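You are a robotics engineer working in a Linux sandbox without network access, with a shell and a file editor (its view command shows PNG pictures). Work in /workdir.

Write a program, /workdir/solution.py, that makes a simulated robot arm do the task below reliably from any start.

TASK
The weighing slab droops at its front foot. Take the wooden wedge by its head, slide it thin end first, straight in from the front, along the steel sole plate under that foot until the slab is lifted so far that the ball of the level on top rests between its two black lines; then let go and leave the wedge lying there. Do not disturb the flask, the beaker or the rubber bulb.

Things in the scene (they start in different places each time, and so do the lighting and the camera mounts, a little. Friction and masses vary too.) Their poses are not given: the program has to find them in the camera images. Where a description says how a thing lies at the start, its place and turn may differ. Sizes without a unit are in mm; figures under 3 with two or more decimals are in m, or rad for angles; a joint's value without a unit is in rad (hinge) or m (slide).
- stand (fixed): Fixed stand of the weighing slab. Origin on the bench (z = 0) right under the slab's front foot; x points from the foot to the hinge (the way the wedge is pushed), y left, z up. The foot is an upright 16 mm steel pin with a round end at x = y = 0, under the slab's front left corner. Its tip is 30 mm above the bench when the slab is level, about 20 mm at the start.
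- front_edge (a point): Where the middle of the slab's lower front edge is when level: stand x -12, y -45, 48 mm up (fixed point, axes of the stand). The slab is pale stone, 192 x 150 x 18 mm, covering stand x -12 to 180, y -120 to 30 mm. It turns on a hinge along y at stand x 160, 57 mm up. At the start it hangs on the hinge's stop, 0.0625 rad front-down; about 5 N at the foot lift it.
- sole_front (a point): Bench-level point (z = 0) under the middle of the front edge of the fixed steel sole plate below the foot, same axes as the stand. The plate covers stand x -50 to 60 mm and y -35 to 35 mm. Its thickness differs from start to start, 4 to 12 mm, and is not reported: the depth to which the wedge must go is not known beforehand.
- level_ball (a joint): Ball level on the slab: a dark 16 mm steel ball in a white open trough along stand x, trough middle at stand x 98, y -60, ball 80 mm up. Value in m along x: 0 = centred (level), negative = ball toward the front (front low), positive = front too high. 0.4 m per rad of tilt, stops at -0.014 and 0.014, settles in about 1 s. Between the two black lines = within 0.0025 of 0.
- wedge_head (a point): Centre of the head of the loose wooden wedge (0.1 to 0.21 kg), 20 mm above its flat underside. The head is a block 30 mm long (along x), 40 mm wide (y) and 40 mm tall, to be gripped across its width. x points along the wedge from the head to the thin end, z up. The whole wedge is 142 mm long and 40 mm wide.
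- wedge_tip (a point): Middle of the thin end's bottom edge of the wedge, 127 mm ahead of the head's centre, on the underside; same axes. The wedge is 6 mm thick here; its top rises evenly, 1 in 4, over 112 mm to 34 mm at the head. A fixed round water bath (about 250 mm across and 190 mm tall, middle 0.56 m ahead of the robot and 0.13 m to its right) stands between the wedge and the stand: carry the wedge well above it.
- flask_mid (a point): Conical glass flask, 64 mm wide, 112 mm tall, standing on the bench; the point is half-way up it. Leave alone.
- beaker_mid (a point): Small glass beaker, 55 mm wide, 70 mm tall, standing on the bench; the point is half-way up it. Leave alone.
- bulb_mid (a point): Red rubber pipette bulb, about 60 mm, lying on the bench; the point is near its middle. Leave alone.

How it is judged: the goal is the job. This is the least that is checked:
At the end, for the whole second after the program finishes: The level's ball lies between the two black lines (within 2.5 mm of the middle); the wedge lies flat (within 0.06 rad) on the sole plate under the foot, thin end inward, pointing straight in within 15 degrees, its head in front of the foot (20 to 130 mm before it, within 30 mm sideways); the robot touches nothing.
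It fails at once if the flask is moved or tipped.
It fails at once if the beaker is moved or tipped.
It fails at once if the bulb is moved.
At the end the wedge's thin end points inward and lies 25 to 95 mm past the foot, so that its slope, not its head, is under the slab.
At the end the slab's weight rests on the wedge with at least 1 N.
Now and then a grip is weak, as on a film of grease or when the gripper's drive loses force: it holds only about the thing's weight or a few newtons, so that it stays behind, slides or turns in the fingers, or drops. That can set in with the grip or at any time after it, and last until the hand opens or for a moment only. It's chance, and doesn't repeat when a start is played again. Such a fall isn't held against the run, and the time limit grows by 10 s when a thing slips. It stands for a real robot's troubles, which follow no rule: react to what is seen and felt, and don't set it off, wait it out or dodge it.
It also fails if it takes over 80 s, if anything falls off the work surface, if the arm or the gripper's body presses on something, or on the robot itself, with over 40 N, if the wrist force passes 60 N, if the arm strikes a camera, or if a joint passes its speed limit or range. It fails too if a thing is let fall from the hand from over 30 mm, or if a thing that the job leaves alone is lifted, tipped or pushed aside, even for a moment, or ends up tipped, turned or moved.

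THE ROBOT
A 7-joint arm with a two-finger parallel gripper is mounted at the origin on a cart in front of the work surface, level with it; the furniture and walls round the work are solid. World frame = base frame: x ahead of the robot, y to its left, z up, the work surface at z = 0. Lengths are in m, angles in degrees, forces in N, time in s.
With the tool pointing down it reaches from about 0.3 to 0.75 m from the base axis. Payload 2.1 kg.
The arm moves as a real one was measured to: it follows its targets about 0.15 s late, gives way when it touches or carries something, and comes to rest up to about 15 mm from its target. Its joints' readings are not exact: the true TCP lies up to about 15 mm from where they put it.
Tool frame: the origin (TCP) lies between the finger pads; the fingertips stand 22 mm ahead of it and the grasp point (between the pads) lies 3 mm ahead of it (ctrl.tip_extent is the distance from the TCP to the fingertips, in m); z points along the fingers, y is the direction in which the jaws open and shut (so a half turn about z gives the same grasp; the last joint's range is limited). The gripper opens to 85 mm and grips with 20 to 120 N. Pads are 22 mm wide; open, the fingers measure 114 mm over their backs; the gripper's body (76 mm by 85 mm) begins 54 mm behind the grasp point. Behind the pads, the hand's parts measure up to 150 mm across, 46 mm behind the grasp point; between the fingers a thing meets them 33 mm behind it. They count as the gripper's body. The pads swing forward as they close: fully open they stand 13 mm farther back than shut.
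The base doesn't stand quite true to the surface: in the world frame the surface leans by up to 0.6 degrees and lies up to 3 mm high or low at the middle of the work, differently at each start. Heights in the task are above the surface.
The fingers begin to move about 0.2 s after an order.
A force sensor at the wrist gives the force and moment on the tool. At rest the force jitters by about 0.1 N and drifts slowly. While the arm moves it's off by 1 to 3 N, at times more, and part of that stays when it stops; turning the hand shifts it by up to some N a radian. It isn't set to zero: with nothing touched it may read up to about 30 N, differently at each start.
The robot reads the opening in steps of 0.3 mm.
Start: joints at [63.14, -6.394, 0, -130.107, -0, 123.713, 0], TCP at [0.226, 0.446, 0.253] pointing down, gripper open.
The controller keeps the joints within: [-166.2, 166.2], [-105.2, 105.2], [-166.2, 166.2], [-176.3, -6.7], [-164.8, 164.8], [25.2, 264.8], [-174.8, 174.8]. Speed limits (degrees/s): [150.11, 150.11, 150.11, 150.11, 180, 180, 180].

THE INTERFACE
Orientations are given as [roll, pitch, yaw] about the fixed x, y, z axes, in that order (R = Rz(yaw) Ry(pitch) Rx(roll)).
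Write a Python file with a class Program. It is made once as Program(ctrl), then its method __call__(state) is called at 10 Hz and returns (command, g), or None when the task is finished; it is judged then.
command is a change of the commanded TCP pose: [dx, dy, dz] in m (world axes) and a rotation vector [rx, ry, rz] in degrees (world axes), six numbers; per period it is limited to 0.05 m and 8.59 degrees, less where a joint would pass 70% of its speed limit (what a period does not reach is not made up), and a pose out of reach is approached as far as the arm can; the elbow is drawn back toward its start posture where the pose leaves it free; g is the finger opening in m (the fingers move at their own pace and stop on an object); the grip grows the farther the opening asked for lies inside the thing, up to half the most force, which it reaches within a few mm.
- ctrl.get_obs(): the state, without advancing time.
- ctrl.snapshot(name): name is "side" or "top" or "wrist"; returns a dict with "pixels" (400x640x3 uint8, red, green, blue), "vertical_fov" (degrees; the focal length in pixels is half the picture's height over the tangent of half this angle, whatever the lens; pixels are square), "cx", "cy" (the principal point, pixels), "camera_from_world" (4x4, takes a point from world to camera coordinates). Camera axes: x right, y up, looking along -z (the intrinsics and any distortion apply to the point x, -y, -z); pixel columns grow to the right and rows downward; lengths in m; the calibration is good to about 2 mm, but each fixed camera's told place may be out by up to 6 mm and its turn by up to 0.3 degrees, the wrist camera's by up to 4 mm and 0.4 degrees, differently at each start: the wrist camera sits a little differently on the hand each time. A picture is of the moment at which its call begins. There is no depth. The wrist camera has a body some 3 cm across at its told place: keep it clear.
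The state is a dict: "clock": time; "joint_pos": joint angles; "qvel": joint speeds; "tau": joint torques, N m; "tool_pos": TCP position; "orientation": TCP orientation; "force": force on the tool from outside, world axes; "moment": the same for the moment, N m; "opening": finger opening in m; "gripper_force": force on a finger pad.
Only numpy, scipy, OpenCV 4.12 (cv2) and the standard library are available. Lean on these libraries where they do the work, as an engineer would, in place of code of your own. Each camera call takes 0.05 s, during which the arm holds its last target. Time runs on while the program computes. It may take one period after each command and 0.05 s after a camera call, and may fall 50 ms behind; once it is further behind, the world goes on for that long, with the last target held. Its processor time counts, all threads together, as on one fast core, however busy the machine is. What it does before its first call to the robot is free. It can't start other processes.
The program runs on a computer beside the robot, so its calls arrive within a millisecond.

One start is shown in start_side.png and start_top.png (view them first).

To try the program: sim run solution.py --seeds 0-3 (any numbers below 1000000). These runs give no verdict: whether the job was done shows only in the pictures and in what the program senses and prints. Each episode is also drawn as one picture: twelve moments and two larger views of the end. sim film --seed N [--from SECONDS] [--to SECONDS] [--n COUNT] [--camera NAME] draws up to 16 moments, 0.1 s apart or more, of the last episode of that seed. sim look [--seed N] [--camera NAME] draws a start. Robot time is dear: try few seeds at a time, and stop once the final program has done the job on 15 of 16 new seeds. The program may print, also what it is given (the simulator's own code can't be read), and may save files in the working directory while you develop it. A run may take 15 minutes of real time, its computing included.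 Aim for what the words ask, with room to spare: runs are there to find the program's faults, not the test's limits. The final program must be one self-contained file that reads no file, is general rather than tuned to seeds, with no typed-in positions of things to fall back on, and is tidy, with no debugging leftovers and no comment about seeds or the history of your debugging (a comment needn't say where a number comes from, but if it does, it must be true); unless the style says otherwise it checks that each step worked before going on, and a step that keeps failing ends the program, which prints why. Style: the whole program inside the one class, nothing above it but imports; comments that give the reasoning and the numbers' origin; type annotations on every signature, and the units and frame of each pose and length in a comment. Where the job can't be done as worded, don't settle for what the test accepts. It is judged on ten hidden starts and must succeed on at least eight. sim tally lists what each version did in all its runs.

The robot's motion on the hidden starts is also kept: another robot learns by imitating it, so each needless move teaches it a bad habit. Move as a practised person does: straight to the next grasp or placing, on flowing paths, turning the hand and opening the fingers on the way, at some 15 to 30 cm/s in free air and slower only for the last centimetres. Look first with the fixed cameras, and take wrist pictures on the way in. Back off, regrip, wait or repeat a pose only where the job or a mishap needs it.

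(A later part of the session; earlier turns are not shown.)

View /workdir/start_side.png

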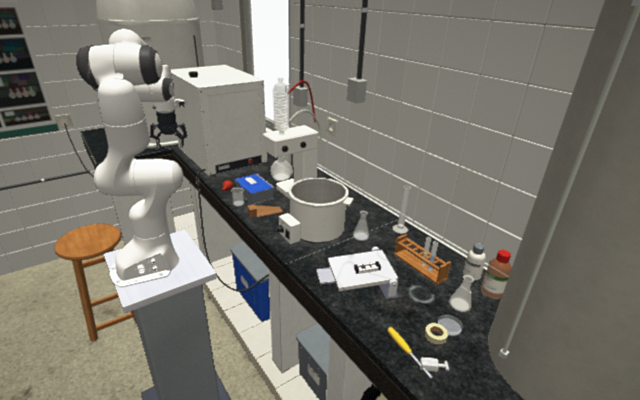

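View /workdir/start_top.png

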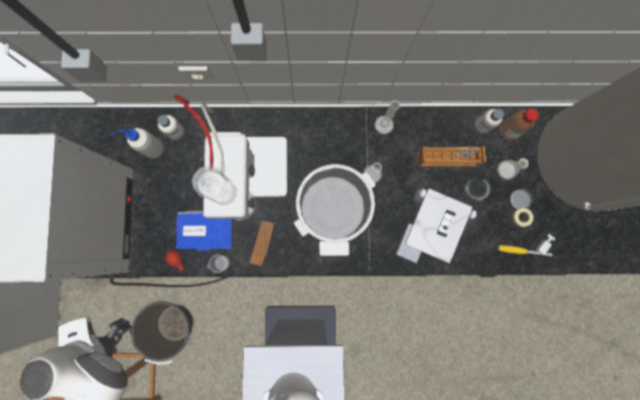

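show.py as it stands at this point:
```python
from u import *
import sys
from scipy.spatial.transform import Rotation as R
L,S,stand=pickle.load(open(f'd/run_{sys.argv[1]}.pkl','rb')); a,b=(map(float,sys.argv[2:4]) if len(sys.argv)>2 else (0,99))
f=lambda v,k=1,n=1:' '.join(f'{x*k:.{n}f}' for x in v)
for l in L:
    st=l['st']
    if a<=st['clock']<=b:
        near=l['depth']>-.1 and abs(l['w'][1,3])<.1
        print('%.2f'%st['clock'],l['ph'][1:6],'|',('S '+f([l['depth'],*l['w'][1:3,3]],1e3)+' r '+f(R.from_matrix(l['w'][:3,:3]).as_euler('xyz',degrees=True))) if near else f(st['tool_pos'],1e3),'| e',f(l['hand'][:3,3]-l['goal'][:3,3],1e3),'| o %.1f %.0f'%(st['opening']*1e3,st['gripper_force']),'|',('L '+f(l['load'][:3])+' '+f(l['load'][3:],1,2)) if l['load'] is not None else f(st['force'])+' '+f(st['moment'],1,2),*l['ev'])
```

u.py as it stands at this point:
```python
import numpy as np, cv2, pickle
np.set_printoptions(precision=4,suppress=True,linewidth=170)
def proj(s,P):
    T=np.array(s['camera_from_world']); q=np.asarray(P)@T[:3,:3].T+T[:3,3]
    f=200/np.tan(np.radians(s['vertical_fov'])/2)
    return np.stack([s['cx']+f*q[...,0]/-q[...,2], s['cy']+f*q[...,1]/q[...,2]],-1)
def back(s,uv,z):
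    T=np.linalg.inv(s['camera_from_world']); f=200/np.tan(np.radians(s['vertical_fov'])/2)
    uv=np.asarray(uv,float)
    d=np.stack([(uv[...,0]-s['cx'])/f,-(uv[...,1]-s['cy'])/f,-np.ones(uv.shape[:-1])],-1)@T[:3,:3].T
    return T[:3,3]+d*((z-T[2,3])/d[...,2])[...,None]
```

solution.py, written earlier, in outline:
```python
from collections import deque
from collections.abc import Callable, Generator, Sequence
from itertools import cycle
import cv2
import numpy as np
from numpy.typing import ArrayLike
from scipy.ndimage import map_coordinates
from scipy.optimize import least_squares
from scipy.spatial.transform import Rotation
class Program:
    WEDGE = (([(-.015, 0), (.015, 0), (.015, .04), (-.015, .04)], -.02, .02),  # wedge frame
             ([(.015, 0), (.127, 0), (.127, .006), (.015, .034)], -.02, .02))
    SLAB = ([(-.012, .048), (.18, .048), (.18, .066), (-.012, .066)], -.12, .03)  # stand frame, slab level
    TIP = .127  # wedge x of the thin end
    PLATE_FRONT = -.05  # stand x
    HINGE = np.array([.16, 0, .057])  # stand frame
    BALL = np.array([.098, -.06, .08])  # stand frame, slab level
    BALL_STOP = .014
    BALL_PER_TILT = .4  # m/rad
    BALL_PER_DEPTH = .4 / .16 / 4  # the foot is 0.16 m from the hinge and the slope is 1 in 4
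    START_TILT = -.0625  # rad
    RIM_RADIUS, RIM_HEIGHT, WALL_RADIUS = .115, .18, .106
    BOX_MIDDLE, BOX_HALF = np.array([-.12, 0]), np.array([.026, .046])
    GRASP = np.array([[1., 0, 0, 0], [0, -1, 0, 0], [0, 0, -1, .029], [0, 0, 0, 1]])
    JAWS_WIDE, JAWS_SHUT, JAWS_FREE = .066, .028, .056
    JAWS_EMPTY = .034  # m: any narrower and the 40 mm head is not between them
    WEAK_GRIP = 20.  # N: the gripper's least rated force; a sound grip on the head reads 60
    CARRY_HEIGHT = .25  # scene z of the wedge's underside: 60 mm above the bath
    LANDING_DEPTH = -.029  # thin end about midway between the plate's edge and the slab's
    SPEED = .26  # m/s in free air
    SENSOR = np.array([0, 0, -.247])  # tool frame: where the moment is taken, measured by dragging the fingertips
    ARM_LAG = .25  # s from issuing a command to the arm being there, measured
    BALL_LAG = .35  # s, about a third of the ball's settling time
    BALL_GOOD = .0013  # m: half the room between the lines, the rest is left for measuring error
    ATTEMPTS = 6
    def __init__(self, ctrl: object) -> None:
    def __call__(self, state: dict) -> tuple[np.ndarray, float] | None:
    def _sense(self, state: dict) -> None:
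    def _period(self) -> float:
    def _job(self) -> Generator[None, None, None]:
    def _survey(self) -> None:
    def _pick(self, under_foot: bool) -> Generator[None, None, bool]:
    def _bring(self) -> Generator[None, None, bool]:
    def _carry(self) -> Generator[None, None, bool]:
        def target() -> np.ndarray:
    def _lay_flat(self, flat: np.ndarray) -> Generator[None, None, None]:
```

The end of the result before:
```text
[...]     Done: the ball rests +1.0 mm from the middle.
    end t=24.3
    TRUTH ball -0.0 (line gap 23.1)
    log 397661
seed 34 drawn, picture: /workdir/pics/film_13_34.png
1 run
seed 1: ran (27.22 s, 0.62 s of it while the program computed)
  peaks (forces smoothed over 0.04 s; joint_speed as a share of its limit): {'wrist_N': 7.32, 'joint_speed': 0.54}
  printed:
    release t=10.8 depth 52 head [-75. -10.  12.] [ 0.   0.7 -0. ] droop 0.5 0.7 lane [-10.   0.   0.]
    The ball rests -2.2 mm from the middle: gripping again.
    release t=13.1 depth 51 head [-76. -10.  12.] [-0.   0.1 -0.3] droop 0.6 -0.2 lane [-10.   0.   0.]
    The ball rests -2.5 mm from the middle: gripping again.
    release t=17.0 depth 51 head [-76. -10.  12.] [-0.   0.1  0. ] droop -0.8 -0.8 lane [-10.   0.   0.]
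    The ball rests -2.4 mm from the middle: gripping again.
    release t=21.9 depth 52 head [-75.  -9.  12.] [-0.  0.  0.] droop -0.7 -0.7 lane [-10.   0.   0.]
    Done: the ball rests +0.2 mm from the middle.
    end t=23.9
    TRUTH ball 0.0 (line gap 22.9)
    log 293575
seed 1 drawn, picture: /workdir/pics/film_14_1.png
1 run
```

```bash
cd /workdir; c(){ python show.py $1 $2 $3 | sed 's/fit1.*] [01]\...//'; echo; }; c 422378 10.3 26; c 293575 8.8 14; c 271035 10 12.5; c 397661 10.2 12.5
```

```text
10.31 slide | S 37.4 0.5 9.7 r 0.3 0.1 0.5 | e -3.5 4.6 1.4 | o 39.3 61 | L -4.3 0.4 4.0 -0.13 0.12 -0.00 ball -13.8
10.46 slide | S 39.4 0.4 9.7 r 0.2 0.1 0.3 | e -4.4 5.3 1.6 | o 39.3 61 | L -4.7 0.8 3.7 -0.24 -0.02 -0.03 ball -13.2
10.61 slide | S 41.9 0.3 9.7 r 0.2 0.1 0.2 | e -4.7 5.4 1.7 | o 39.3 60 | L -4.5 0.3 3.7 -0.12 0.04 -0.01 ball -12.6
10.76 slide | S 45.2 0.1 9.7 r 0.2 0.1 0.2 | e -4.0 4.7 1.8 | o 39.3 60 | L -4.7 -0.1 3.8 -0.04 -0.00 0.02 
10.91 slide | S 48.3 -0.1 9.7 r 0.1 0.1 0.1 | e -2.9 3.7 1.8 | o 39.3 60 | L -4.6 0.2 4.3 -0.12 0.03 0.00 ball -9.6
11.06 slide | S 51.0 -0.2 9.7 r 0.1 0.1 0.1 | e -1.8 2.7 1.8 | o 39.3 60 | L -4.7 0.4 4.3 -0.21 -0.03 -0.02 ball -8.2
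11.21 slide | S 52.9 -0.3 9.7 r 0.1 0.1 0.0 | e -1.1 2.1 1.7 | o 39.3 60 | L -4.0 0.5 4.4 -0.23 0.13 -0.02 ball -6.6
11.36 slide | S 54.3 -0.3 9.7 r 0.1 0.1 0.0 | e -0.8 1.7 1.7 | o 39.3 60 | L -4.3 0.3 4.4 -0.19 0.05 -0.02 ball -5.6
11.51 slide | S 55.4 -0.3 9.6 r 0.0 0.1 -0.0 | e -0.7 1.5 1.6 | o 39.3 60 | L -4.3 0.3 4.3 -0.21 0.02 -0.02 ball -4.8
11.66 slide | S 56.4 -0.3 9.6 r 0.0 0.1 -0.0 | e -0.5 1.3 1.6 | o 39.3 60 | L -3.9 0.2 4.1 -0.20 0.09 -0.01 ball -4.2
11.81 slide | S 57.4 -0.3 9.6 r 0.0 0.1 -0.0 | e -0.4 1.2 1.6 | o 39.3 60 | L -4.2 0.3 4.4 -0.21 0.05 -0.03 ball -2.8
11.96 move_ | S 58.2 -0.3 9.6 r 0.0 0.1 -0.0 | e 3.0 -1.3 1.6 | o 39.3 60 | L -4.1 0.0 3.8 -0.16 0.00 -0.01 ball -0.4
12.11 move_ | S 59.0 -0.3 9.6 r 0.0 0.1 -0.0 | e 3.7 -1.7 1.6 | o 39.3 60 | L -4.2 0.2 4.3 -0.18 -0.00 -0.00
12.21 move_ | S 59.0 -0.3 9.5 r 0.0 0.1 -0.0 | e 3.7 -1.7 1.5 | o 39.3 60 | L -2.5 0.1 5.0 -0.16 0.03 -0.01
12.31 move_ | S 58.8 -0.2 8.8 r 0.1 0.2 -0.0 | e 3.6 -1.6 0.8 | o 52.5 0 | L -0.2 0.1 2.0 -0.03 0.07 -0.00
12.41 let_g | S 59.0 0.1 8.4 r 0.1 0.2 -0.0 | e 3.9 -1.6 0.3 | o 55.9 0 | L -0.2 -0.0 1.9 0.00 0.05 0.01 ball 2.2
12.56 let_g | S 59.4 0.1 8.3 r 0.1 0.2 -0.0 | e 4.2 -1.7 0.3 | o 55.9 0 | L 0.0 0.1 1.8 -0.04 0.10 -0.01 ball 2.2
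12.71 move_ | S 59.4 0.0 8.3 r 0.1 0.2 -0.0 | e -0.0 -0.0 -0.0 | o 55.9 0 | L 0.1 0.0 1.8 -0.03 0.10 0.00 ball 2.2 
12.91 move_ | S 59.4 0.1 8.2 r 0.1 0.2 -0.0 | e 0.0 0.0 -0.1 | o 55.9 0 | L -0.0 0.1 1.6 -0.02 0.06 -0.01
13.01 move_ | S 59.4 -0.2 8.2 r 0.0 0.2 -0.1 | e -0.1 -0.1 -0.1 | o 55.9 0 | L -0.1 -0.1 1.5 0.01 0.04 -0.00
13.11 move_ | S 59.4 -0.3 8.2 r -0.1 0.2 -0.3 | e -0.1 -0.2 -0.1 | o 42.7 0 | L 0.1 0.1 1.6 -0.02 0.07 0.00
13.21 move_ | S 59.7 -0.2 8.5 r -0.2 0.3 -0.3 | e 0.2 -0.2 0.2 | o 39.3 61 | L -1.5 0.6 3.1 -0.28 0.16 -0.03
13.31 slide | S 58.2 -0.3 9.4 r -0.2 -0.5 -0.3 | e 0.7 -0.7 -0.1 | o 39.3 61 | L -2.0 0.7 5.4 -0.21 0.27 -0.04  ball 2.0
13.51 slide | S 58.2 -0.3 9.4 r -0.1 -0.5 -0.3 | e 1.2 -1.2 -0.5 | o 39.3 61 | L -2.1 0.9 5.6 -0.26 0.27 -0.06 ball 2.0
13.66 slide | S 58.1 -0.3 9.4 r -0.1 -0.5 -0.2 | e 1.7 -1.6 -0.9 | o 39.3 61 | L -1.9 0.6 5.7 -0.19 0.26 -0.05 ball 2.0
13.81 slide | S 58.1 -0.3 9.4 r -0.1 -0.5 -0.2 | e 2.2 -2.1 -1.2 | o 39.3 61 | L -1.6 0.7 5.6 -0.21 0.26 -0.05 ball 2.0
13.96 slide | S 58.1 -0.4 9.4 r -0.1 -0.5 -0.2 | e 2.7 -2.6 -1.6 | o 39.3 61 | L -1.4 0.7 5.4 -0.22 0.23 -0.05 ball 2.0
14.11 slide | S 58.0 -0.4 9.4 r -0.1 -0.4 -0.1 | e 3.2 -3.1 -2.0 | o 39.3 61 | L -1.3 0.6 5.8 -0.20 0.21 -0.05 ball 2.2
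14.26 slide | S 58.0 -0.4 9.4 r -0.1 -0.4 -0.1 | e 3.7 -3.6 -2.4 | o 39.3 61 | L -1.0 0.6 5.7 -0.22 0.21 -0.06 ball 2.2
14.41 slide | S 58.0 -0.5 9.4 r -0.1 -0.4 -0.1 | e 4.2 -4.1 -2.6 | o 39.3 61 | L -0.7 0.6 5.1 -0.22 0.16 -0.04 ball 2.2
14.56 slide | S 58.0 -0.5 9.4 r -0.1 -0.4 -0.0 | e 4.7 -4.6 -2.9 | o 39.3 61 | L -0.2 0.5 4.9 -0.21 0.17 -0.05 ball 2.2
14.71 slide | S 57.9 -0.5 9.4 r -0.1 -0.4 -0.0 | e 5.2 -5.0 -3.0 | o 39.3 61 | L 0.2 0.5 4.5 -0.22 0.15 -0.05 ball 2.2
14.86 slide | S 57.9 -0.5 9.4 r -0.0 -0.4 -0.0 | e 5.7 -5.5 -3.1 | o 39.3 61 | L 0.6 0.4 4.2 -0.21 0.13 -0.04 ball 2.2
15.01 slide | S 57.9 -0.6 9.4 r -0.0 -0.4 -0.0 | e 6.2 -6.0 -3.2 | o 39.3 61 | L 0.8 0.4 3.9 -0.22 0.09 -0.03 ball 2.2
15.16 slide | S 57.8 -0.6 9.4 r -0.0 -0.4 0.0 | e 6.7 -6.5 -3.2 | o 39.3 61 | L 1.2 0.5 3.9 -0.25 0.11 -0.02 ball 2.2
15.31 slide | S 57.8 -0.6 9.4 r -0.0 -0.4 0.0 | e 7.2 -7.0 -3.3 | o 39.3 61 | L 1.4 0.1 3.7 -0.18 0.11 0.00 ball 2.2
15.46 slide | S 57.6 -0.6 9.4 r -0.0 -0.4 0.1 | e 7.6 -7.4 -3.3 | o 39.3 61 | L 1.3 0.2 3.6 -0.19 0.01 0.00 ball 2.2
15.61 slide | S 57.4 -0.6 9.4 r -0.0 -0.3 0.1 | e 7.9 -7.8 -3.2 | o 39.3 61 | L 1.3 0.3 3.5 -0.21 -0.02 0.01 ball 2.2
15.76 slide | S 57.2 -0.6 9.4 r -0.0 -0.3 0.0 | e 8.3 -8.2 -3.2 | o 39.3 60 | L 1.3 0.3 3.5 -0.21 -0.07 -0.01 ball 2.2
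15.91 slide | S 57.0 -0.6 9.4 r -0.0 -0.2 0.0 | e 8.7 -8.6 -3.1 | o 39.3 60 | L 1.5 0.5 3.4 -0.28 -0.06 -0.02 ball 2.2
16.06 slide | S 56.8 -0.6 9.4 r -0.0 -0.2 0.0 | e 9.1 -9.0 -3.1 | o 39.3 60 | L 1.5 0.2 3.5 -0.21 -0.07 0.00 ball 2.0
16.21 slide | S 56.7 -0.6 9.4 r -0.0 -0.2 0.0 | e 9.6 -9.5 -3.1 | o 39.3 60 | L 1.5 0.2 3.6 -0.23 -0.10 -0.00 ball 2.0
16.36 slide | S 56.5 -0.6 9.4 r -0.0 -0.1 0.0 | e 10.0 -9.9 -3.0 | o 39.3 60 | L 1.5 0.2 3.5 -0.22 -0.12 0.01 ball 1.6
16.51 slide | S 56.0 -0.5 9.4 r 0.0 -0.1 -0.0 | e 10.1 -10.0 -3.0 | o 39.3 60 | L 1.4 0.2 3.7 -0.23 -0.16 0.01 ball 1.8
16.66 slide | S 55.1 -0.5 9.4 r 0.0 -0.1 -0.0 | e 10.1 -10.0 -2.9 | o 39.3 60 | L 1.7 0.1 3.4 -0.20 -0.15 -0.00 ball 1.4
16.81 move_ | S 54.2 -0.4 9.4 r 0.0 -0.0 -0.0 | e 8.4 -8.7 -2.9 | o 39.3 60 | L 1.5 -0.0 3.3 -0.19 -0.22 0.02 ball 0.4
16.96 move_ | S 53.4 -0.3 9.4 r 0.0 0.0 -0.0 | e 7.8 -8.2 -2.9 | o 39.3 60 | L 1.3 -0.1 3.6 -0.17 -0.27 0.02
17.06 move_ | S 53.3 -0.3 9.4 r 0.0 0.0 -0.0 | e 7.7 -8.1 -2.9 | o 39.3 60 | L 0.3 0.0 3.8 -0.20 -0.24 0.01
17.16 move_ | S 50.2 0.3 8.2 r 0.1 0.5 -0.0 | e 5.8 -6.0 -4.2 | o 52.5 0 | L -0.3 0.3 1.5 -0.07 -0.01 -0.03
17.26 let_g | S 48.5 0.8 7.4 r 0.2 0.8 -0.1 | e 4.9 -4.8 -5.0 | o 55.9 0 | L -0.3 0.3 1.5 -0.07 -0.06 -0.02 ball -4.0
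17.41 let_g | S 48.4 0.8 7.3 r 0.2 0.8 -0.1 | e 4.8 -4.7 -5.1 | o 55.9 0 | L -0.1 0.3 1.4 -0.10 -0.01 -0.02 ball -4.4
17.56 let_g | S 48.4 0.7 7.3 r 0.2 0.8 -0.1 | e 4.7 -4.8 -5.1 | o 55.9 0 | L -0.0 0.3 1.4 -0.08 0.02 -0.02 ball -4.6
17.71 let_g | S 48.4 0.8 7.3 r 0.2 0.8 -0.1 | e 4.7 -4.7 -5.1 | o 55.9 0 | L -0.1 0.3 1.4 -0.08 -0.01 -0.02 ball -4.8
17.86 move_ | S 48.4 0.8 7.3 r 0.2 0.8 -0.1 | e -0.0 -0.0 -0.0 | o 55.9 0 | L -0.2 0.1 1.5 -0.04 -0.03 -0.02 ball -4.8 
18.06 move_ | S 48.4 0.8 7.3 r 0.2 0.8 -0.1 | e -0.0 -0.0 -0.0 | o 55.9 0 | L -0.1 0.2 1.6 -0.07 0.01 -0.02
18.16 move_ | S 48.3 0.8 7.2 r 0.2 0.8 -0.1 | e -0.1 0.1 -0.1 | o 55.9 0 | L 0.3 -0.0 1.4 0.01 0.10 -0.00
18.26 move_ | S 47.9 0.9 7.2 r 0.2 0.8 -0.0 | e -0.3 0.3 -0.1 | o 42.7 0 | L -0.0 -0.4 1.8 -0.08 0.08 0.03
18.36 move_ | S 46.8 0.9 7.8 r 0.2 0.9 -0.0 | e -1.1 1.0 0.5 | o 39.3 61 | L -0.1 -0.2 -0.4 -0.03 -0.33 0.03
18.46 slide | S 51.1 1.3 8.7 r 0.2 0.2 0.0 | e -2.6 2.3 1.0 | o 39.3 61 | L -0.2 0.2 0.7 -0.18 -0.26 0.00  ball -5.4
18.66 slide | S 51.1 1.3 8.7 r 0.2 0.2 0.0 | e -3.9 3.5 1.6 | o 39.3 61 | L -0.2 0.3 0.7 -0.17 -0.23 -0.01 ball -5.4
18.81 slide | S 51.1 1.3 8.7 r 0.2 0.2 0.0 | e -5.1 4.7 2.3 | o 39.3 61 | L -0.1 0.1 0.7 -0.15 -0.22 0.01 ball -5.4
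18.96 slide | S 51.1 1.3 8.7 r 0.2 0.2 0.0 | e -6.3 5.8 2.9 | o 39.3 61 | L -0.3 0.1 0.5 -0.15 -0.30 -0.01 
19.11 slide | S 51.1 1.3 8.7 r 0.1 0.2 0.0 | e -7.6 7.1 3.5 | o 39.3 61 | L 0.0 0.2 0.8 -0.17 -0.23 -0.00 ball -5.6
19.26 slide | S 51.1 1.3 8.7 r 0.1 0.2 0.0 | e -8.8 8.2 4.1 | o 39.3 61 | L -0.5 0.3 0.6 -0.17 -0.26 0.00 ball -5.6
19.41 slide | S 51.1 1.2 8.7 r 0.1 0.2 0.0 | e -10.1 9.4 4.7 | o 39.3 61 | L -1.3 0.4 0.9 -0.19 -0.24 -0.01 ball -5.6
19.56 slide | S 51.2 1.2 8.7 r 0.1 0.2 0.0 | e -11.3 10.6 5.4 | o 39.3 61 | L -2.0 0.5 0.8 -0.18 -0.20 -0.01 
19.71 slide | S 51.3 1.2 8.7 r 0.1 0.2 0.0 | e -12.4 11.7 6.0 | o 39.3 61 | L -3.3 0.6 1.2 -0.20 -0.23 -0.02 ball -5.6
19.86 slide | S 51.9 1.2 8.7 r 0.1 0.1 0.0 | e -13.1 12.3 6.4 | o 39.3 61 | L -3.7 0.8 1.8 -0.26 -0.16 -0.04 ball -5.6
20.01 slide | S 53.4 0.9 8.6 r 0.0 0.0 0.0 | e -12.9 12.2 6.6 | o 39.3 61 | L -4.0 0.7 2.8 -0.22 -0.04 -0.04 ball -5.2
20.16 slide | S 54.9 0.7 8.6 r 0.0 -0.0 0.0 | e -12.5 11.8 6.8 | o 39.3 61 | L -4.0 1.0 3.1 -0.28 0.06 -0.06 
20.31 slide | S 56.1 0.5 8.6 r 0.0 -0.0 -0.0 | e -12.2 11.4 6.9 | o 39.3 61 | L -4.2 0.5 3.2 -0.18 0.02 -0.02 ball -4.4
20.46 slide | S 57.2 0.3 8.6 r 0.0 -0.0 -0.0 | e -12.0 11.1 7.0 | o 39.3 61 | L -4.2 0.9 3.4 -0.27 0.06 -0.06 ball -4.2
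20.61 slide | S 58.0 0.2 8.6 r 0.0 -0.0 -0.0 | e -12.0 11.0 7.0 | o 39.3 61 | L -4.3 0.2 3.6 -0.12 0.02 -0.00 ball -3.2
20.76 slide | S 58.8 0.1 8.6 r -0.0 -0.0 -0.0 | e -10.9 10.0 7.1 | o 39.3 61 | L -4.2 0.4 3.8 -0.17 0.06 -0.02 ball 0.2
20.91 slide | S 59.5 -0.0 8.6 r -0.0 -0.0 -0.0 | e -9.7 9.1 7.1 | o 39.3 61 | L -4.2 0.4 3.8 -0.16 0.05 -0.02 ball 1.0
21.06 slide | S 59.7 -0.0 8.6 r -0.0 -0.0 -0.0 | e -9.0 8.5 7.2 | o 39.3 61 | L -3.5 0.4 3.4 -0.17 0.06 -0.02 ball 1.8
21.21 slide | S 59.7 -0.0 8.6 r 0.0 -0.0 -0.0 | e -8.4 8.0 7.3 | o 39.3 61 | L -3.4 0.5 3.4 -0.18 0.08 -0.03 ball 2.0
21.36 slide | S 59.7 -0.0 8.6 r 0.0 -0.0 -0.0 | e -7.8 7.6 7.4 | o 39.3 61 | L -3.4 0.6 3.7 -0.20 0.13 -0.04 ball 2.2
21.51 slide | S 59.7 -0.1 8.6 r 0.0 -0.0 -0.0 | e -7.2 7.1 7.3 | o 39.3 61 | L -3.4 0.8 3.8 -0.23 0.12 -0.05 ball 2.4
21.66 slide | S 59.7 -0.1 8.6 r 0.0 -0.0 -0.0 | e -6.6 6.7 7.3 | o 39.3 61 | L -3.4 0.7 3.9 -0.20 0.10 -0.05 ball 2.4
21.81 slide | S 59.7 -0.1 8.5 r 0.0 -0.0 -0.0 | e -6.1 6.3 7.4 | o 39.3 61 | L -3.1 0.6 3.7 -0.16 0.10 -0.03 ball 2.4
21.96 slide | S 59.6 -0.1 8.5 r 0.0 -0.0 -0.0 | e -5.5 5.8 7.4 | o 39.3 61 | L -3.1 0.8 3.6 -0.21 0.06 -0.05 ball 2.4
22.11 slide | S 59.6 -0.1 8.5 r 0.0 -0.0 -0.0 | e -4.9 5.3 7.5 | o 39.3 61 | L -2.9 0.8 3.6 -0.20 0.07 -0.05 ball 2.4
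22.26 slide | S 59.6 -0.1 8.5 r 0.0 -0.0 -0.0 | e -4.3 4.9 7.5 | o 39.3 61 | L -2.7 0.9 3.8 -0.20 0.11 -0.05 ball 2.4
22.41 slide | S 59.6 -0.1 8.5 r 0.0 -0.0 -0.0 | e -3.7 4.5 7.5 | o 39.3 61 | L -2.3 1.0 4.1 -0.21 0.14 -0.07 ball 2.4
22.56 slide | S 59.6 -0.1 8.5 r 0.0 -0.0 -0.0 | e -3.2 4.0 7.4 | o 39.3 61 | L -2.1 0.9 4.2 -0.20 0.12 -0.08 ball 2.4
22.71 slide | S 59.5 -0.1 8.5 r 0.0 -0.0 -0.0 | e -2.6 3.6 7.3 | o 39.3 61 | L -1.7 1.0 4.5 -0.22 0.17 -0.07 ball 2.4
22.86 slide | S 59.5 -0.1 8.5 r 0.0 0.0 -0.0 | e -2.0 3.1 7.2 | o 39.3 61 | L -1.4 0.9 4.7 -0.18 0.16 -0.07 ball 2.4
23.01 slide | S 59.5 -0.1 8.4 r 0.0 0.0 0.0 | e -1.5 2.7 7.0 | o 39.3 61 | L -1.2 1.0 4.9 -0.21 0.17 -0.06 ball 2.4
23.16 slide | S 59.5 -0.1 8.4 r 0.0 0.0 0.0 | e -0.9 2.2 6.8 | o 39.3 61 | L -0.9 1.0 5.3 -0.21 0.21 -0.07 ball 2.4
23.31 slide | S 59.4 -0.1 8.4 r 0.0 0.0 0.0 | e -0.3 1.8 6.5 | o 39.3 61 | L -0.6 0.9 5.5 -0.18 0.22 -0.04 ball 2.4
23.46 slide | S 59.4 -0.1 8.4 r 0.0 0.0 0.0 | e 0.3 1.3 6.1 | o 39.3 61 | L -0.2 1.1 6.0 -0.23 0.30 -0.07 ball 2.6
23.61 slide | S 59.4 -0.1 8.4 r 0.0 0.0 0.0 | e 0.9 0.8 5.7 | o 39.3 61 | L -0.1 0.9 6.2 -0.19 0.29 -0.05 ball 2.6
23.76 slide | S 59.4 -0.1 8.4 r 0.0 0.0 0.0 | e 1.5 0.3 5.3 | o 39.3 61 | L 0.3 1.0 6.1 -0.18 0.29 -0.05 
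23.91 slide | S 59.3 -0.1 8.4 r 0.0 0.0 0.0 | e 2.1 -0.1 5.1 | o 39.3 61 | L 1.1 1.0 5.3 -0.19 0.24 -0.04 ball 2.4
24.06 slide | S 59.1 -0.2 8.4 r 0.0 0.0 0.1 | e 2.4 -0.5 4.9 | o 39.3 61 | L 1.7 1.0 5.0 -0.24 0.28 -0.01 ball 2.4
24.21 slide | S 58.2 -0.4 8.4 r -0.0 0.1 0.0 | e 2.2 -0.7 4.8 | o 39.3 61 | L 1.4 0.6 4.7 -0.17 0.13 -0.01 ball 2.6
24.36 slide | S 57.2 -0.6 8.4 r -0.0 0.1 0.0 | e 1.8 -0.8 4.8 | o 39.3 61 | L 1.7 0.8 4.4 -0.26 0.12 0.00 ball 2.4
24.51 slide | S 56.2 -0.8 8.4 r -0.0 0.2 0.0 | e 1.5 -1.0 4.8 | o 39.3 61 | L 1.4 0.5 4.1 -0.22 -0.04 0.01 ball 2.4
24.66 slide | S 55.2 -0.8 8.4 r 0.0 0.2 0.0 | e 1.2 -1.0 4.9 | o 39.3 61 | L 1.4 0.5 3.9 -0.28 -0.11 -0.00 ball 2.0
24.81 move_ | S 54.3 -0.9 8.4 r 0.0 0.3 -0.0 | e -0.3 0.0 4.9 | o 39.3 61 | L 1.1 -0.0 4.0 -0.16 -0.25 0.03 ball 1.2
24.96 move_ | S 53.3 -0.9 8.4 r 0.0 0.4 -0.0 | e -1.1 0.6 4.9 | o 39.3 61 | L 1.5 0.3 3.8 -0.26 -0.23 -0.00
25.06 move_ | S 53.1 -0.9 8.4 r 0.0 0.4 -0.0 | e -1.2 0.7 4.9 | o 39.3 61 | L 0.5 0.3 4.2 -0.26 -0.28 -0.00
25.16 move_ | S 50.8 -0.6 7.1 r 0.0 0.6 -0.1 | e -2.8 2.2 3.5 | o 52.5 0 | L -0.4 0.9 1.4 -0.24 -0.08 -0.07
25.26 let_g | S 48.9 -0.3 5.9 r 0.1 0.8 -0.1 | e -4.1 3.5 2.3 | o 55.9 0 | L -0.3 0.3 1.5 -0.08 -0.03 -0.02 ball -4.2
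25.41 let_g | S 48.7 -0.2 5.8 r 0.1 0.8 -0.1 | e -4.2 3.6 2.2 | o 55.9 0 | L -0.1 0.4 1.8 -0.10 -0.00 -0.03 ball -4.6
25.56 let_g | S 48.7 -0.2 5.8 r 0.1 0.8 -0.1 | e -4.2 3.6 2.2 | o 55.9 0 | L 0.1 0.3 1.7 -0.09 0.06 -0.03 ball -4.8
25.71 let_g | S 48.7 -0.2 5.8 r 0.1 0.8 -0.1 | e -4.2 3.6 2.2 | o 55.9 0 | L 0.0 0.4 1.5 -0.10 0.01 -0.03 ball -5.2
25.86 move_ | S 48.7 -0.2 5.8 r 0.1 0.8 -0.1 | e 0.0 0.0 -0.0 | o 55.9 0 | L 0.1 0.3 1.8 -0.09 0.04 -0.02 ball -5.2 

8.89 slide | S 19.3 -10.1 11.8 r 0.4 0.3 1.1 | e -13.8 6.9 0.6 | o 39.7 60 | L -5.9 -0.3 2.9 -0.10 0.19 0.10 ball -15.0
9.04 slide | S 26.2 -9.8 11.8 r 0.3 0.5 0.9 | e -9.0 5.3 0.6 | o 39.7 60 | L -5.2 0.2 3.1 -0.21 0.27 0.05 ball -14.2
9.19 slide | S 31.1 -9.8 11.8 r 0.3 0.5 0.8 | e -6.1 4.1 0.5 | o 39.7 60 | L -4.8 0.5 4.0 -0.24 0.28 0.03 ball -14.2
9.34 slide | S 33.5 -9.8 11.8 r 0.2 0.6 0.6 | e -5.1 3.7 0.6 | o 39.7 60 | L -5.1 0.4 3.3 -0.18 0.03 0.04 
9.49 slide | S 35.4 -9.8 11.8 r 0.2 0.7 0.4 | e -5.8 4.0 1.0 | o 39.7 60 | L -4.9 0.6 2.7 -0.25 -0.04 0.03 ball -12.6
9.64 slide | S 37.2 -9.8 11.8 r 0.2 0.7 0.3 | e -6.6 4.3 1.3 | o 39.7 60 | L -4.9 0.4 3.1 -0.20 -0.02 0.05 ball -11.2
9.79 slide | S 39.3 -9.9 11.8 r 0.1 0.7 0.2 | e -7.0 4.4 1.4 | o 39.7 60 | L -5.1 0.1 3.8 -0.13 0.02 0.07 ball -10.8
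9.94 slide | S 41.9 -10.0 11.7 r 0.1 0.7 0.1 | e -6.4 4.1 1.6 | o 39.7 60 | L -5.2 0.3 3.4 -0.19 -0.00 0.04 
10.09 slide | S 44.6 -10.2 11.7 r 0.1 0.7 0.1 | e -5.4 3.5 1.6 | o 39.7 60 | L -4.7 0.6 3.9 -0.28 0.14 0.03 ball -8.2
10.24 slide | S 46.8 -10.2 11.7 r 0.1 0.7 0.0 | e -4.4 2.9 1.5 | o 39.7 60 | L -4.9 0.3 4.3 -0.23 0.11 0.04 ball -7.2
10.39 slide | S 48.5 -10.3 11.7 r 0.1 0.7 0.0 | e -3.6 2.4 1.6 | o 39.7 60 | L -4.9 0.3 4.0 -0.23 0.06 0.04 ball -5.6
10.54 slide | S 49.9 -10.3 11.7 r 0.1 0.7 -0.0 | e -3.1 2.1 1.6 | o 39.7 60 | L -4.9 0.3 3.9 -0.23 0.01 0.04 ball -4.8
10.69 slide | S 50.9 -10.3 11.7 r 0.0 0.7 -0.0 | e -2.9 1.9 1.7 | o 39.7 60 | L -4.8 0.1 4.0 -0.20 0.05 0.05 ball -3.6
10.84 move_ | S 51.7 -10.3 11.6 r 0.0 0.7 -0.0 | e 1.6 0.0 1.6 | o 39.7 60 | L -4.9 0.3 4.2 -0.27 0.03 0.04 ball -1.4
10.99 move_ | S 52.4 -10.3 11.6 r 0.0 0.7 -0.0 | e 2.2 -0.2 1.6 | o 39.7 60 | L -4.3 0.3 4.3 -0.27 0.17 0.03
11.09 move_ | S 52.4 -10.3 11.5 r 0.0 0.7 -0.0 | e 2.2 -0.2 1.5 | o 39.7 59 | L -2.6 0.4 4.9 -0.24 0.13 0.01
11.19 move_ | S 52.4 -10.1 11.0 r 0.1 0.8 -0.1 | e 2.3 -0.1 1.0 | o 52.9 0 | L -0.2 0.2 2.0 -0.06 0.06 -0.00
11.29 let_g | S 52.9 -9.9 10.9 r 0.1 0.8 -0.1 | e 2.8 -0.1 0.8 | o 55.9 0 | L 0.2 0.1 1.8 -0.01 0.11 -0.00 ball -0.2
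11.44 let_g | S 53.2 -9.8 10.9 r 0.2 0.7 -0.1 | e 3.1 -0.1 0.8 | o 55.9 0 | L 0.2 -0.1 1.8 0.02 0.12 0.02 ball -1.0
11.59 let_g | S 53.2 -9.9 10.8 r 0.2 0.8 -0.1 | e 3.0 -0.2 0.8 | o 55.9 0 | L 0.1 -0.1 1.7 0.02 0.09 0.01 ball -0.4
11.74 let_g | S 53.2 -9.8 10.8 r 0.2 0.8 -0.1 | e 3.1 -0.2 0.7 | o 55.9 0 | L 0.2 0.1 1.8 -0.02 0.15 -0.01 ball -1.8
11.89 let_g | S 53.2 -9.8 10.7 r 0.2 0.8 -0.1 | e 3.1 -0.2 0.7 | o 55.9 0 | L 0.2 0.1 1.8 -0.01 0.14 0.01 ball -2.2
12.04 move_ | S 53.2 -9.8 10.7 r 0.2 0.8 -0.1 | e -0.0 -0.0 -0.0 | o 55.9 0 | L 0.2 0.0 1.8 -0.00 0.14 0.01 ball -2.2 
12.24 move_ | S 53.2 -9.9 10.7 r 0.2 0.8 -0.1 | e 0.0 -0.0 -0.0 | o 55.9 0 | L 0.1 -0.0 1.9 0.01 0.11 0.01
12.34 move_ | S 53.3 -10.1 10.7 r 0.1 0.8 -0.2 | e 0.0 -0.2 0.0 | o 55.9 0 | L 0.3 -0.1 1.7 0.04 0.14 0.01
12.44 move_ | S 53.6 -10.2 10.7 r -0.0 0.8 -0.4 | e 0.2 -0.4 0.1 | o 42.7 0 | L -0.2 -1.0 2.6 -0.06 0.24 0.08
12.54 move_ | S 53.9 -10.1 11.1 r -0.1 0.8 -0.4 | e 0.6 -0.4 0.4 | o 39.7 60 | L -1.8 0.6 3.7 -0.22 0.13 -0.01
12.64 slide | S 51.2 -10.2 11.4 r -0.1 -0.1 -0.3 | e -0.3 -0.1 -0.4 | o 39.7 60 | L -2.7 0.9 7.0 -0.27 0.33 -0.03  ball -1.8
12.84 slide | S 51.2 -10.2 11.4 r -0.1 -0.1 -0.3 | e -1.1 0.1 -1.0 | o 39.7 60 | L -2.6 0.9 6.6 -0.28 0.32 -0.02 ball -1.6
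12.99 slide | S 51.2 -10.2 11.5 r -0.1 -0.1 -0.3 | e -1.8 0.4 -0.6 | o 39.7 60 | L -0.9 0.4 2.2 -0.24 0.00 -0.02 ball -0.8
13.14 move_ | S 51.1 -10.3 11.6 r -0.0 0.1 -0.3 | e -0.5 -0.3 -0.6 | o 39.7 60 | L -1.7 0.3 2.0 -0.24 -0.15 -0.01 ball -0.2
13.29 move_ | S 51.1 -10.3 11.7 r -0.0 0.2 -0.2 | e -0.5 -0.3 -0.6 | o 39.7 59 | L -2.2 0.3 2.3 -0.23 -0.20 -0.04
13.39 move_ | S 51.0 -10.3 11.6 r -0.0 0.2 -0.2 | e -0.5 -0.3 -0.6 | o 39.7 59 | L -2.2 0.4 2.9 -0.24 -0.18 -0.03
13.49 move_ | S 51.2 -10.3 11.5 r 0.0 0.2 -0.2 | e -0.4 -0.4 -0.8 | o 52.9 0 | L -0.3 0.1 1.9 -0.02 0.00 0.01
13.59 let_g | S 51.8 -10.1 11.7 r 0.0 0.2 -0.2 | e 0.3 -0.5 -0.6 | o 55.9 0 | L 0.2 -0.0 1.8 0.01 0.10 0.01 ball -1.6
13.74 let_g | S 52.1 -10.0 11.8 r 0.1 0.2 -0.2 | e 0.5 -0.4 -0.5 | o 55.9 0 | L 0.2 0.2 1.8 -0.04 0.11 -0.00 ball -2.6
13.89 let_g | S 52.0 -10.0 11.8 r 0.1 0.2 -0.2 | e 0.5 -0.5 -0.5 | o 55.9 0 | L 0.1 0.2 1.6 -0.06 0.07 -0.01 ball -2.4

10.02 slide | S 44.2 -24.9 10.4 r 0.3 0.3 11.4 | e -4.2 4.7 1.8 | o 39.7 59 | L -5.1 0.6 4.4 -0.37 0.00 0.01 
10.17 slide | S 47.3 -24.5 10.4 r 0.3 0.3 11.5 | e -3.2 4.0 1.8 | o 39.7 59 | L -5.0 -0.3 4.6 -0.13 0.00 0.08 ball -10.8
10.32 slide | S 49.9 -24.1 10.4 r 0.3 0.2 11.6 | e -2.3 3.3 1.8 | o 39.7 59 | L -5.2 0.1 4.5 -0.23 -0.06 0.05 ball -9.0
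10.47 slide | S 52.0 -23.9 10.4 r 0.2 0.2 11.7 | e -1.4 2.6 1.7 | o 39.7 59 | L -4.9 0.3 4.6 -0.28 0.01 0.03 ball -7.2
10.62 slide | S 53.7 -23.7 10.4 r 0.2 0.2 11.8 | e -0.7 2.0 1.6 | o 39.7 59 | L -5.0 0.1 4.4 -0.24 -0.05 0.04 
10.77 slide | S 54.9 -23.5 10.4 r 0.2 0.2 11.9 | e -0.3 1.6 1.6 | o 39.7 59 | L -4.7 0.2 4.6 -0.25 0.04 0.02 ball -4.6
10.92 slide | S 55.8 -23.4 10.4 r 0.2 0.2 11.9 | e -0.1 1.4 1.5 | o 39.7 59 | L -4.9 0.3 4.5 -0.27 -0.07 0.02 ball -4.0
11.07 slide | S 56.6 -23.2 10.4 r 0.2 0.2 11.9 | e -0.0 1.4 1.5 | o 39.7 59 | L -5.0 0.3 4.3 -0.26 -0.11 0.02 ball -3.4
11.22 slide | S 57.5 -22.9 10.4 r 0.2 0.2 11.7 | e 0.1 1.5 1.4 | o 39.7 59 | L -4.9 0.3 4.5 -0.24 -0.10 0.03 ball -2.4
11.37 move_ | S 58.3 -22.6 10.4 r 0.2 0.2 11.6 | e 4.0 -0.8 1.4 | o 39.7 59 | L -4.5 -0.1 4.3 -0.12 0.01 0.06 ball -1.0
11.52 move_ | S 59.0 -22.4 10.4 r 0.1 0.2 11.5 | e 4.6 -1.0 1.4 | o 39.7 59 | L -4.3 0.4 4.7 -0.23 0.05 0.04
11.62 move_ | S 59.0 -22.3 10.3 r 0.1 0.2 11.4 | e 4.6 -1.0 1.3 | o 39.7 59 | L -2.2 0.4 3.9 -0.21 -0.03 0.03
11.72 move_ | S 59.1 -22.6 9.8 r 0.1 0.3 11.3 | e 4.5 -1.3 0.8 | o 52.9 0 | L 0.0 -0.2 1.5 0.05 0.08 0.01
11.82 let_g | S 59.5 -22.7 9.4 r 0.1 0.3 11.3 | e 4.7 -1.6 0.4 | o 55.9 0 | L 0.1 0.3 1.5 -0.09 0.09 -0.02 ball 1.4
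11.97 let_g | S 59.8 -22.6 9.2 r 0.1 0.3 11.3 | e 4.9 -1.7 0.2 | o 55.9 0 | L -0.0 0.2 1.6 -0.06 0.03 -0.01 ball 1.4
12.12 move_ | S 59.8 -22.5 9.1 r 0.2 0.3 11.3 | e 0.0 0.0 -0.0 | o 55.9 0 | L -0.1 -0.0 1.4 0.01 0.04 -0.01 ball 1.2 
12.32 move_ | S 59.8 -22.6 9.1 r 0.2 0.3 11.3 | e -0.0 -0.0 -0.0 | o 55.9 0 | L -0.1 0.0 1.7 -0.01 0.03 0.00
12.42 move_ | S 59.9 -22.7 9.1 r 0.1 0.3 11.2 | e -0.1 -0.1 -0.0 | o 55.9 0 | L -0.0 0.0 1.7 -0.01 0.05 -0.01

10.28 slide | S 39.4 -0.2 12.3 r 0.1 0.7 0.2 | e -3.7 2.2 1.5 | o 39.7 60 | L -4.2 0.4 3.3 -0.16 -0.02 -0.01 ball -10.2
10.43 slide | S 41.4 -0.2 12.3 r 0.1 0.7 0.1 | e -3.9 2.2 1.7 | o 39.7 60 | L -4.4 0.6 3.3 -0.23 -0.06 -0.02 ball -9.4
10.58 slide | S 43.6 -0.3 12.3 r 0.1 0.7 0.1 | e -3.4 1.8 1.8 | o 39.7 60 | L -4.4 0.1 3.9 -0.14 0.02 0.01 
10.73 slide | S 45.9 -0.3 12.3 r 0.1 0.7 0.0 | e -2.6 1.2 1.8 | o 39.7 60 | L -4.1 0.2 4.2 -0.17 0.11 0.01 ball -7.2
10.88 slide | S 47.8 -0.4 12.3 r 0.1 0.6 0.0 | e -1.9 0.7 1.8 | o 39.7 60 | L -4.1 -0.2 4.1 -0.09 0.10 0.04 ball -6.2
11.03 slide | S 49.2 -0.4 12.3 r 0.0 0.7 0.0 | e -1.5 0.4 1.8 | o 39.7 60 | L -4.6 -0.1 4.2 -0.10 -0.05 0.04 ball -5.8
11.18 slide | S 50.4 -0.4 12.3 r 0.0 0.7 -0.0 | e -1.2 0.1 1.8 | o 39.7 60 | L -4.3 -0.1 4.2 -0.11 0.01 0.03 
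11.33 slide | S 51.4 -0.4 12.3 r 0.0 0.7 -0.0 | e -1.1 0.0 1.8 | o 39.7 60 | L -4.4 -0.1 4.1 -0.13 -0.01 0.02 ball -4.6
11.48 move_ | S 52.3 -0.3 12.3 r 0.0 0.7 -0.0 | e 2.9 -2.3 1.8 | o 39.7 60 | L -4.5 0.0 4.2 -0.17 -0.05 0.02 ball -1.0
11.63 move_ | S 53.1 -0.3 12.3 r 0.0 0.7 -0.0 | e 3.6 -2.7 1.8 | o 39.7 60 | L -4.0 -0.3 4.4 -0.08 0.07 0.02
11.73 move_ | S 53.1 -0.3 12.2 r 0.0 0.7 -0.0 | e 3.6 -2.7 1.7 | o 39.7 60 | L -2.3 -0.0 5.1 -0.08 0.14 0.00
11.83 move_ | S 52.8 -0.1 11.4 r 0.1 0.7 -0.0 | e 3.5 -2.4 0.9 | o 52.9 0 | L 0.0 0.1 1.5 -0.02 0.07 -0.00
11.93 let_g | S 52.9 0.2 10.9 r 0.1 0.8 -0.0 | e 3.7 -2.2 0.4 | o 55.9 0 | L 0.1 -0.0 1.6 -0.01 0.10 0.00 ball 1.4
12.08 let_g | S 53.2 0.2 10.9 r 0.1 0.8 -0.0 | e 4.0 -2.3 0.3 | o 55.9 0 | L 0.0 -0.0 1.4 -0.01 0.04 0.02 ball 1.4
12.23 move_ | S 53.3 0.1 10.8 r 0.1 0.8 -0.0 | e -0.0 -0.0 -0.0 | o 55.9 0 | L -0.0 -0.2 1.2 0.04 0.02 0.02 ball 1.2 
12.43 move_ | S 53.3 0.1 10.8 r 0.2 0.8 -0.0 | e 0.0 0.0 -0.1 | o 55.9 0 | L 0.2 0.0 1.4 -0.02 0.11 0.00
```

```bash
cd /workdir; ls d; cat > bv.py <<'E'
from u import *
from solution import Program as P
p=P.__new__(P); rows=[]
for k in (422378,293575,271035,397661,311349,360054):
    L,S,stand=pickle.load(open(f'd/run_{k}.pkl','rb')); p.stand=stand
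    tr=[l['st']['clock'] for l in L if l['ph']=='_let_go'][0]
    V=[v for t,n,v,h,w in S if n=='side' and t<tr+.2]; c=np.int32(p._ball_pixel(V[-1],0,0))
    rows.append(np.hstack([cv2.resize(cv2.imdecode(V[i]['pixels'],1)[c[1]-8:c[1]+12,c[0]-17:c[0]+19],None,fx=10,fy=10,interpolation=0) for i in (0,-9,-7,-5,-1)]))
cv2.imwrite('m.png',np.vstack(rows)[...,::-1])
E
python bv.py
```

View /workdir/m.png

```text
cal.pkl
fly.pkl
run_0.pkl
run_271035.pkl
run_293575.pkl
run_299226.pkl
run_311349.pkl
run_360054.pkl
run_397661.pkl
run_422378.pkl
start_85888519.pkl
start_92091798.pkl
start_94039092.pkl
```

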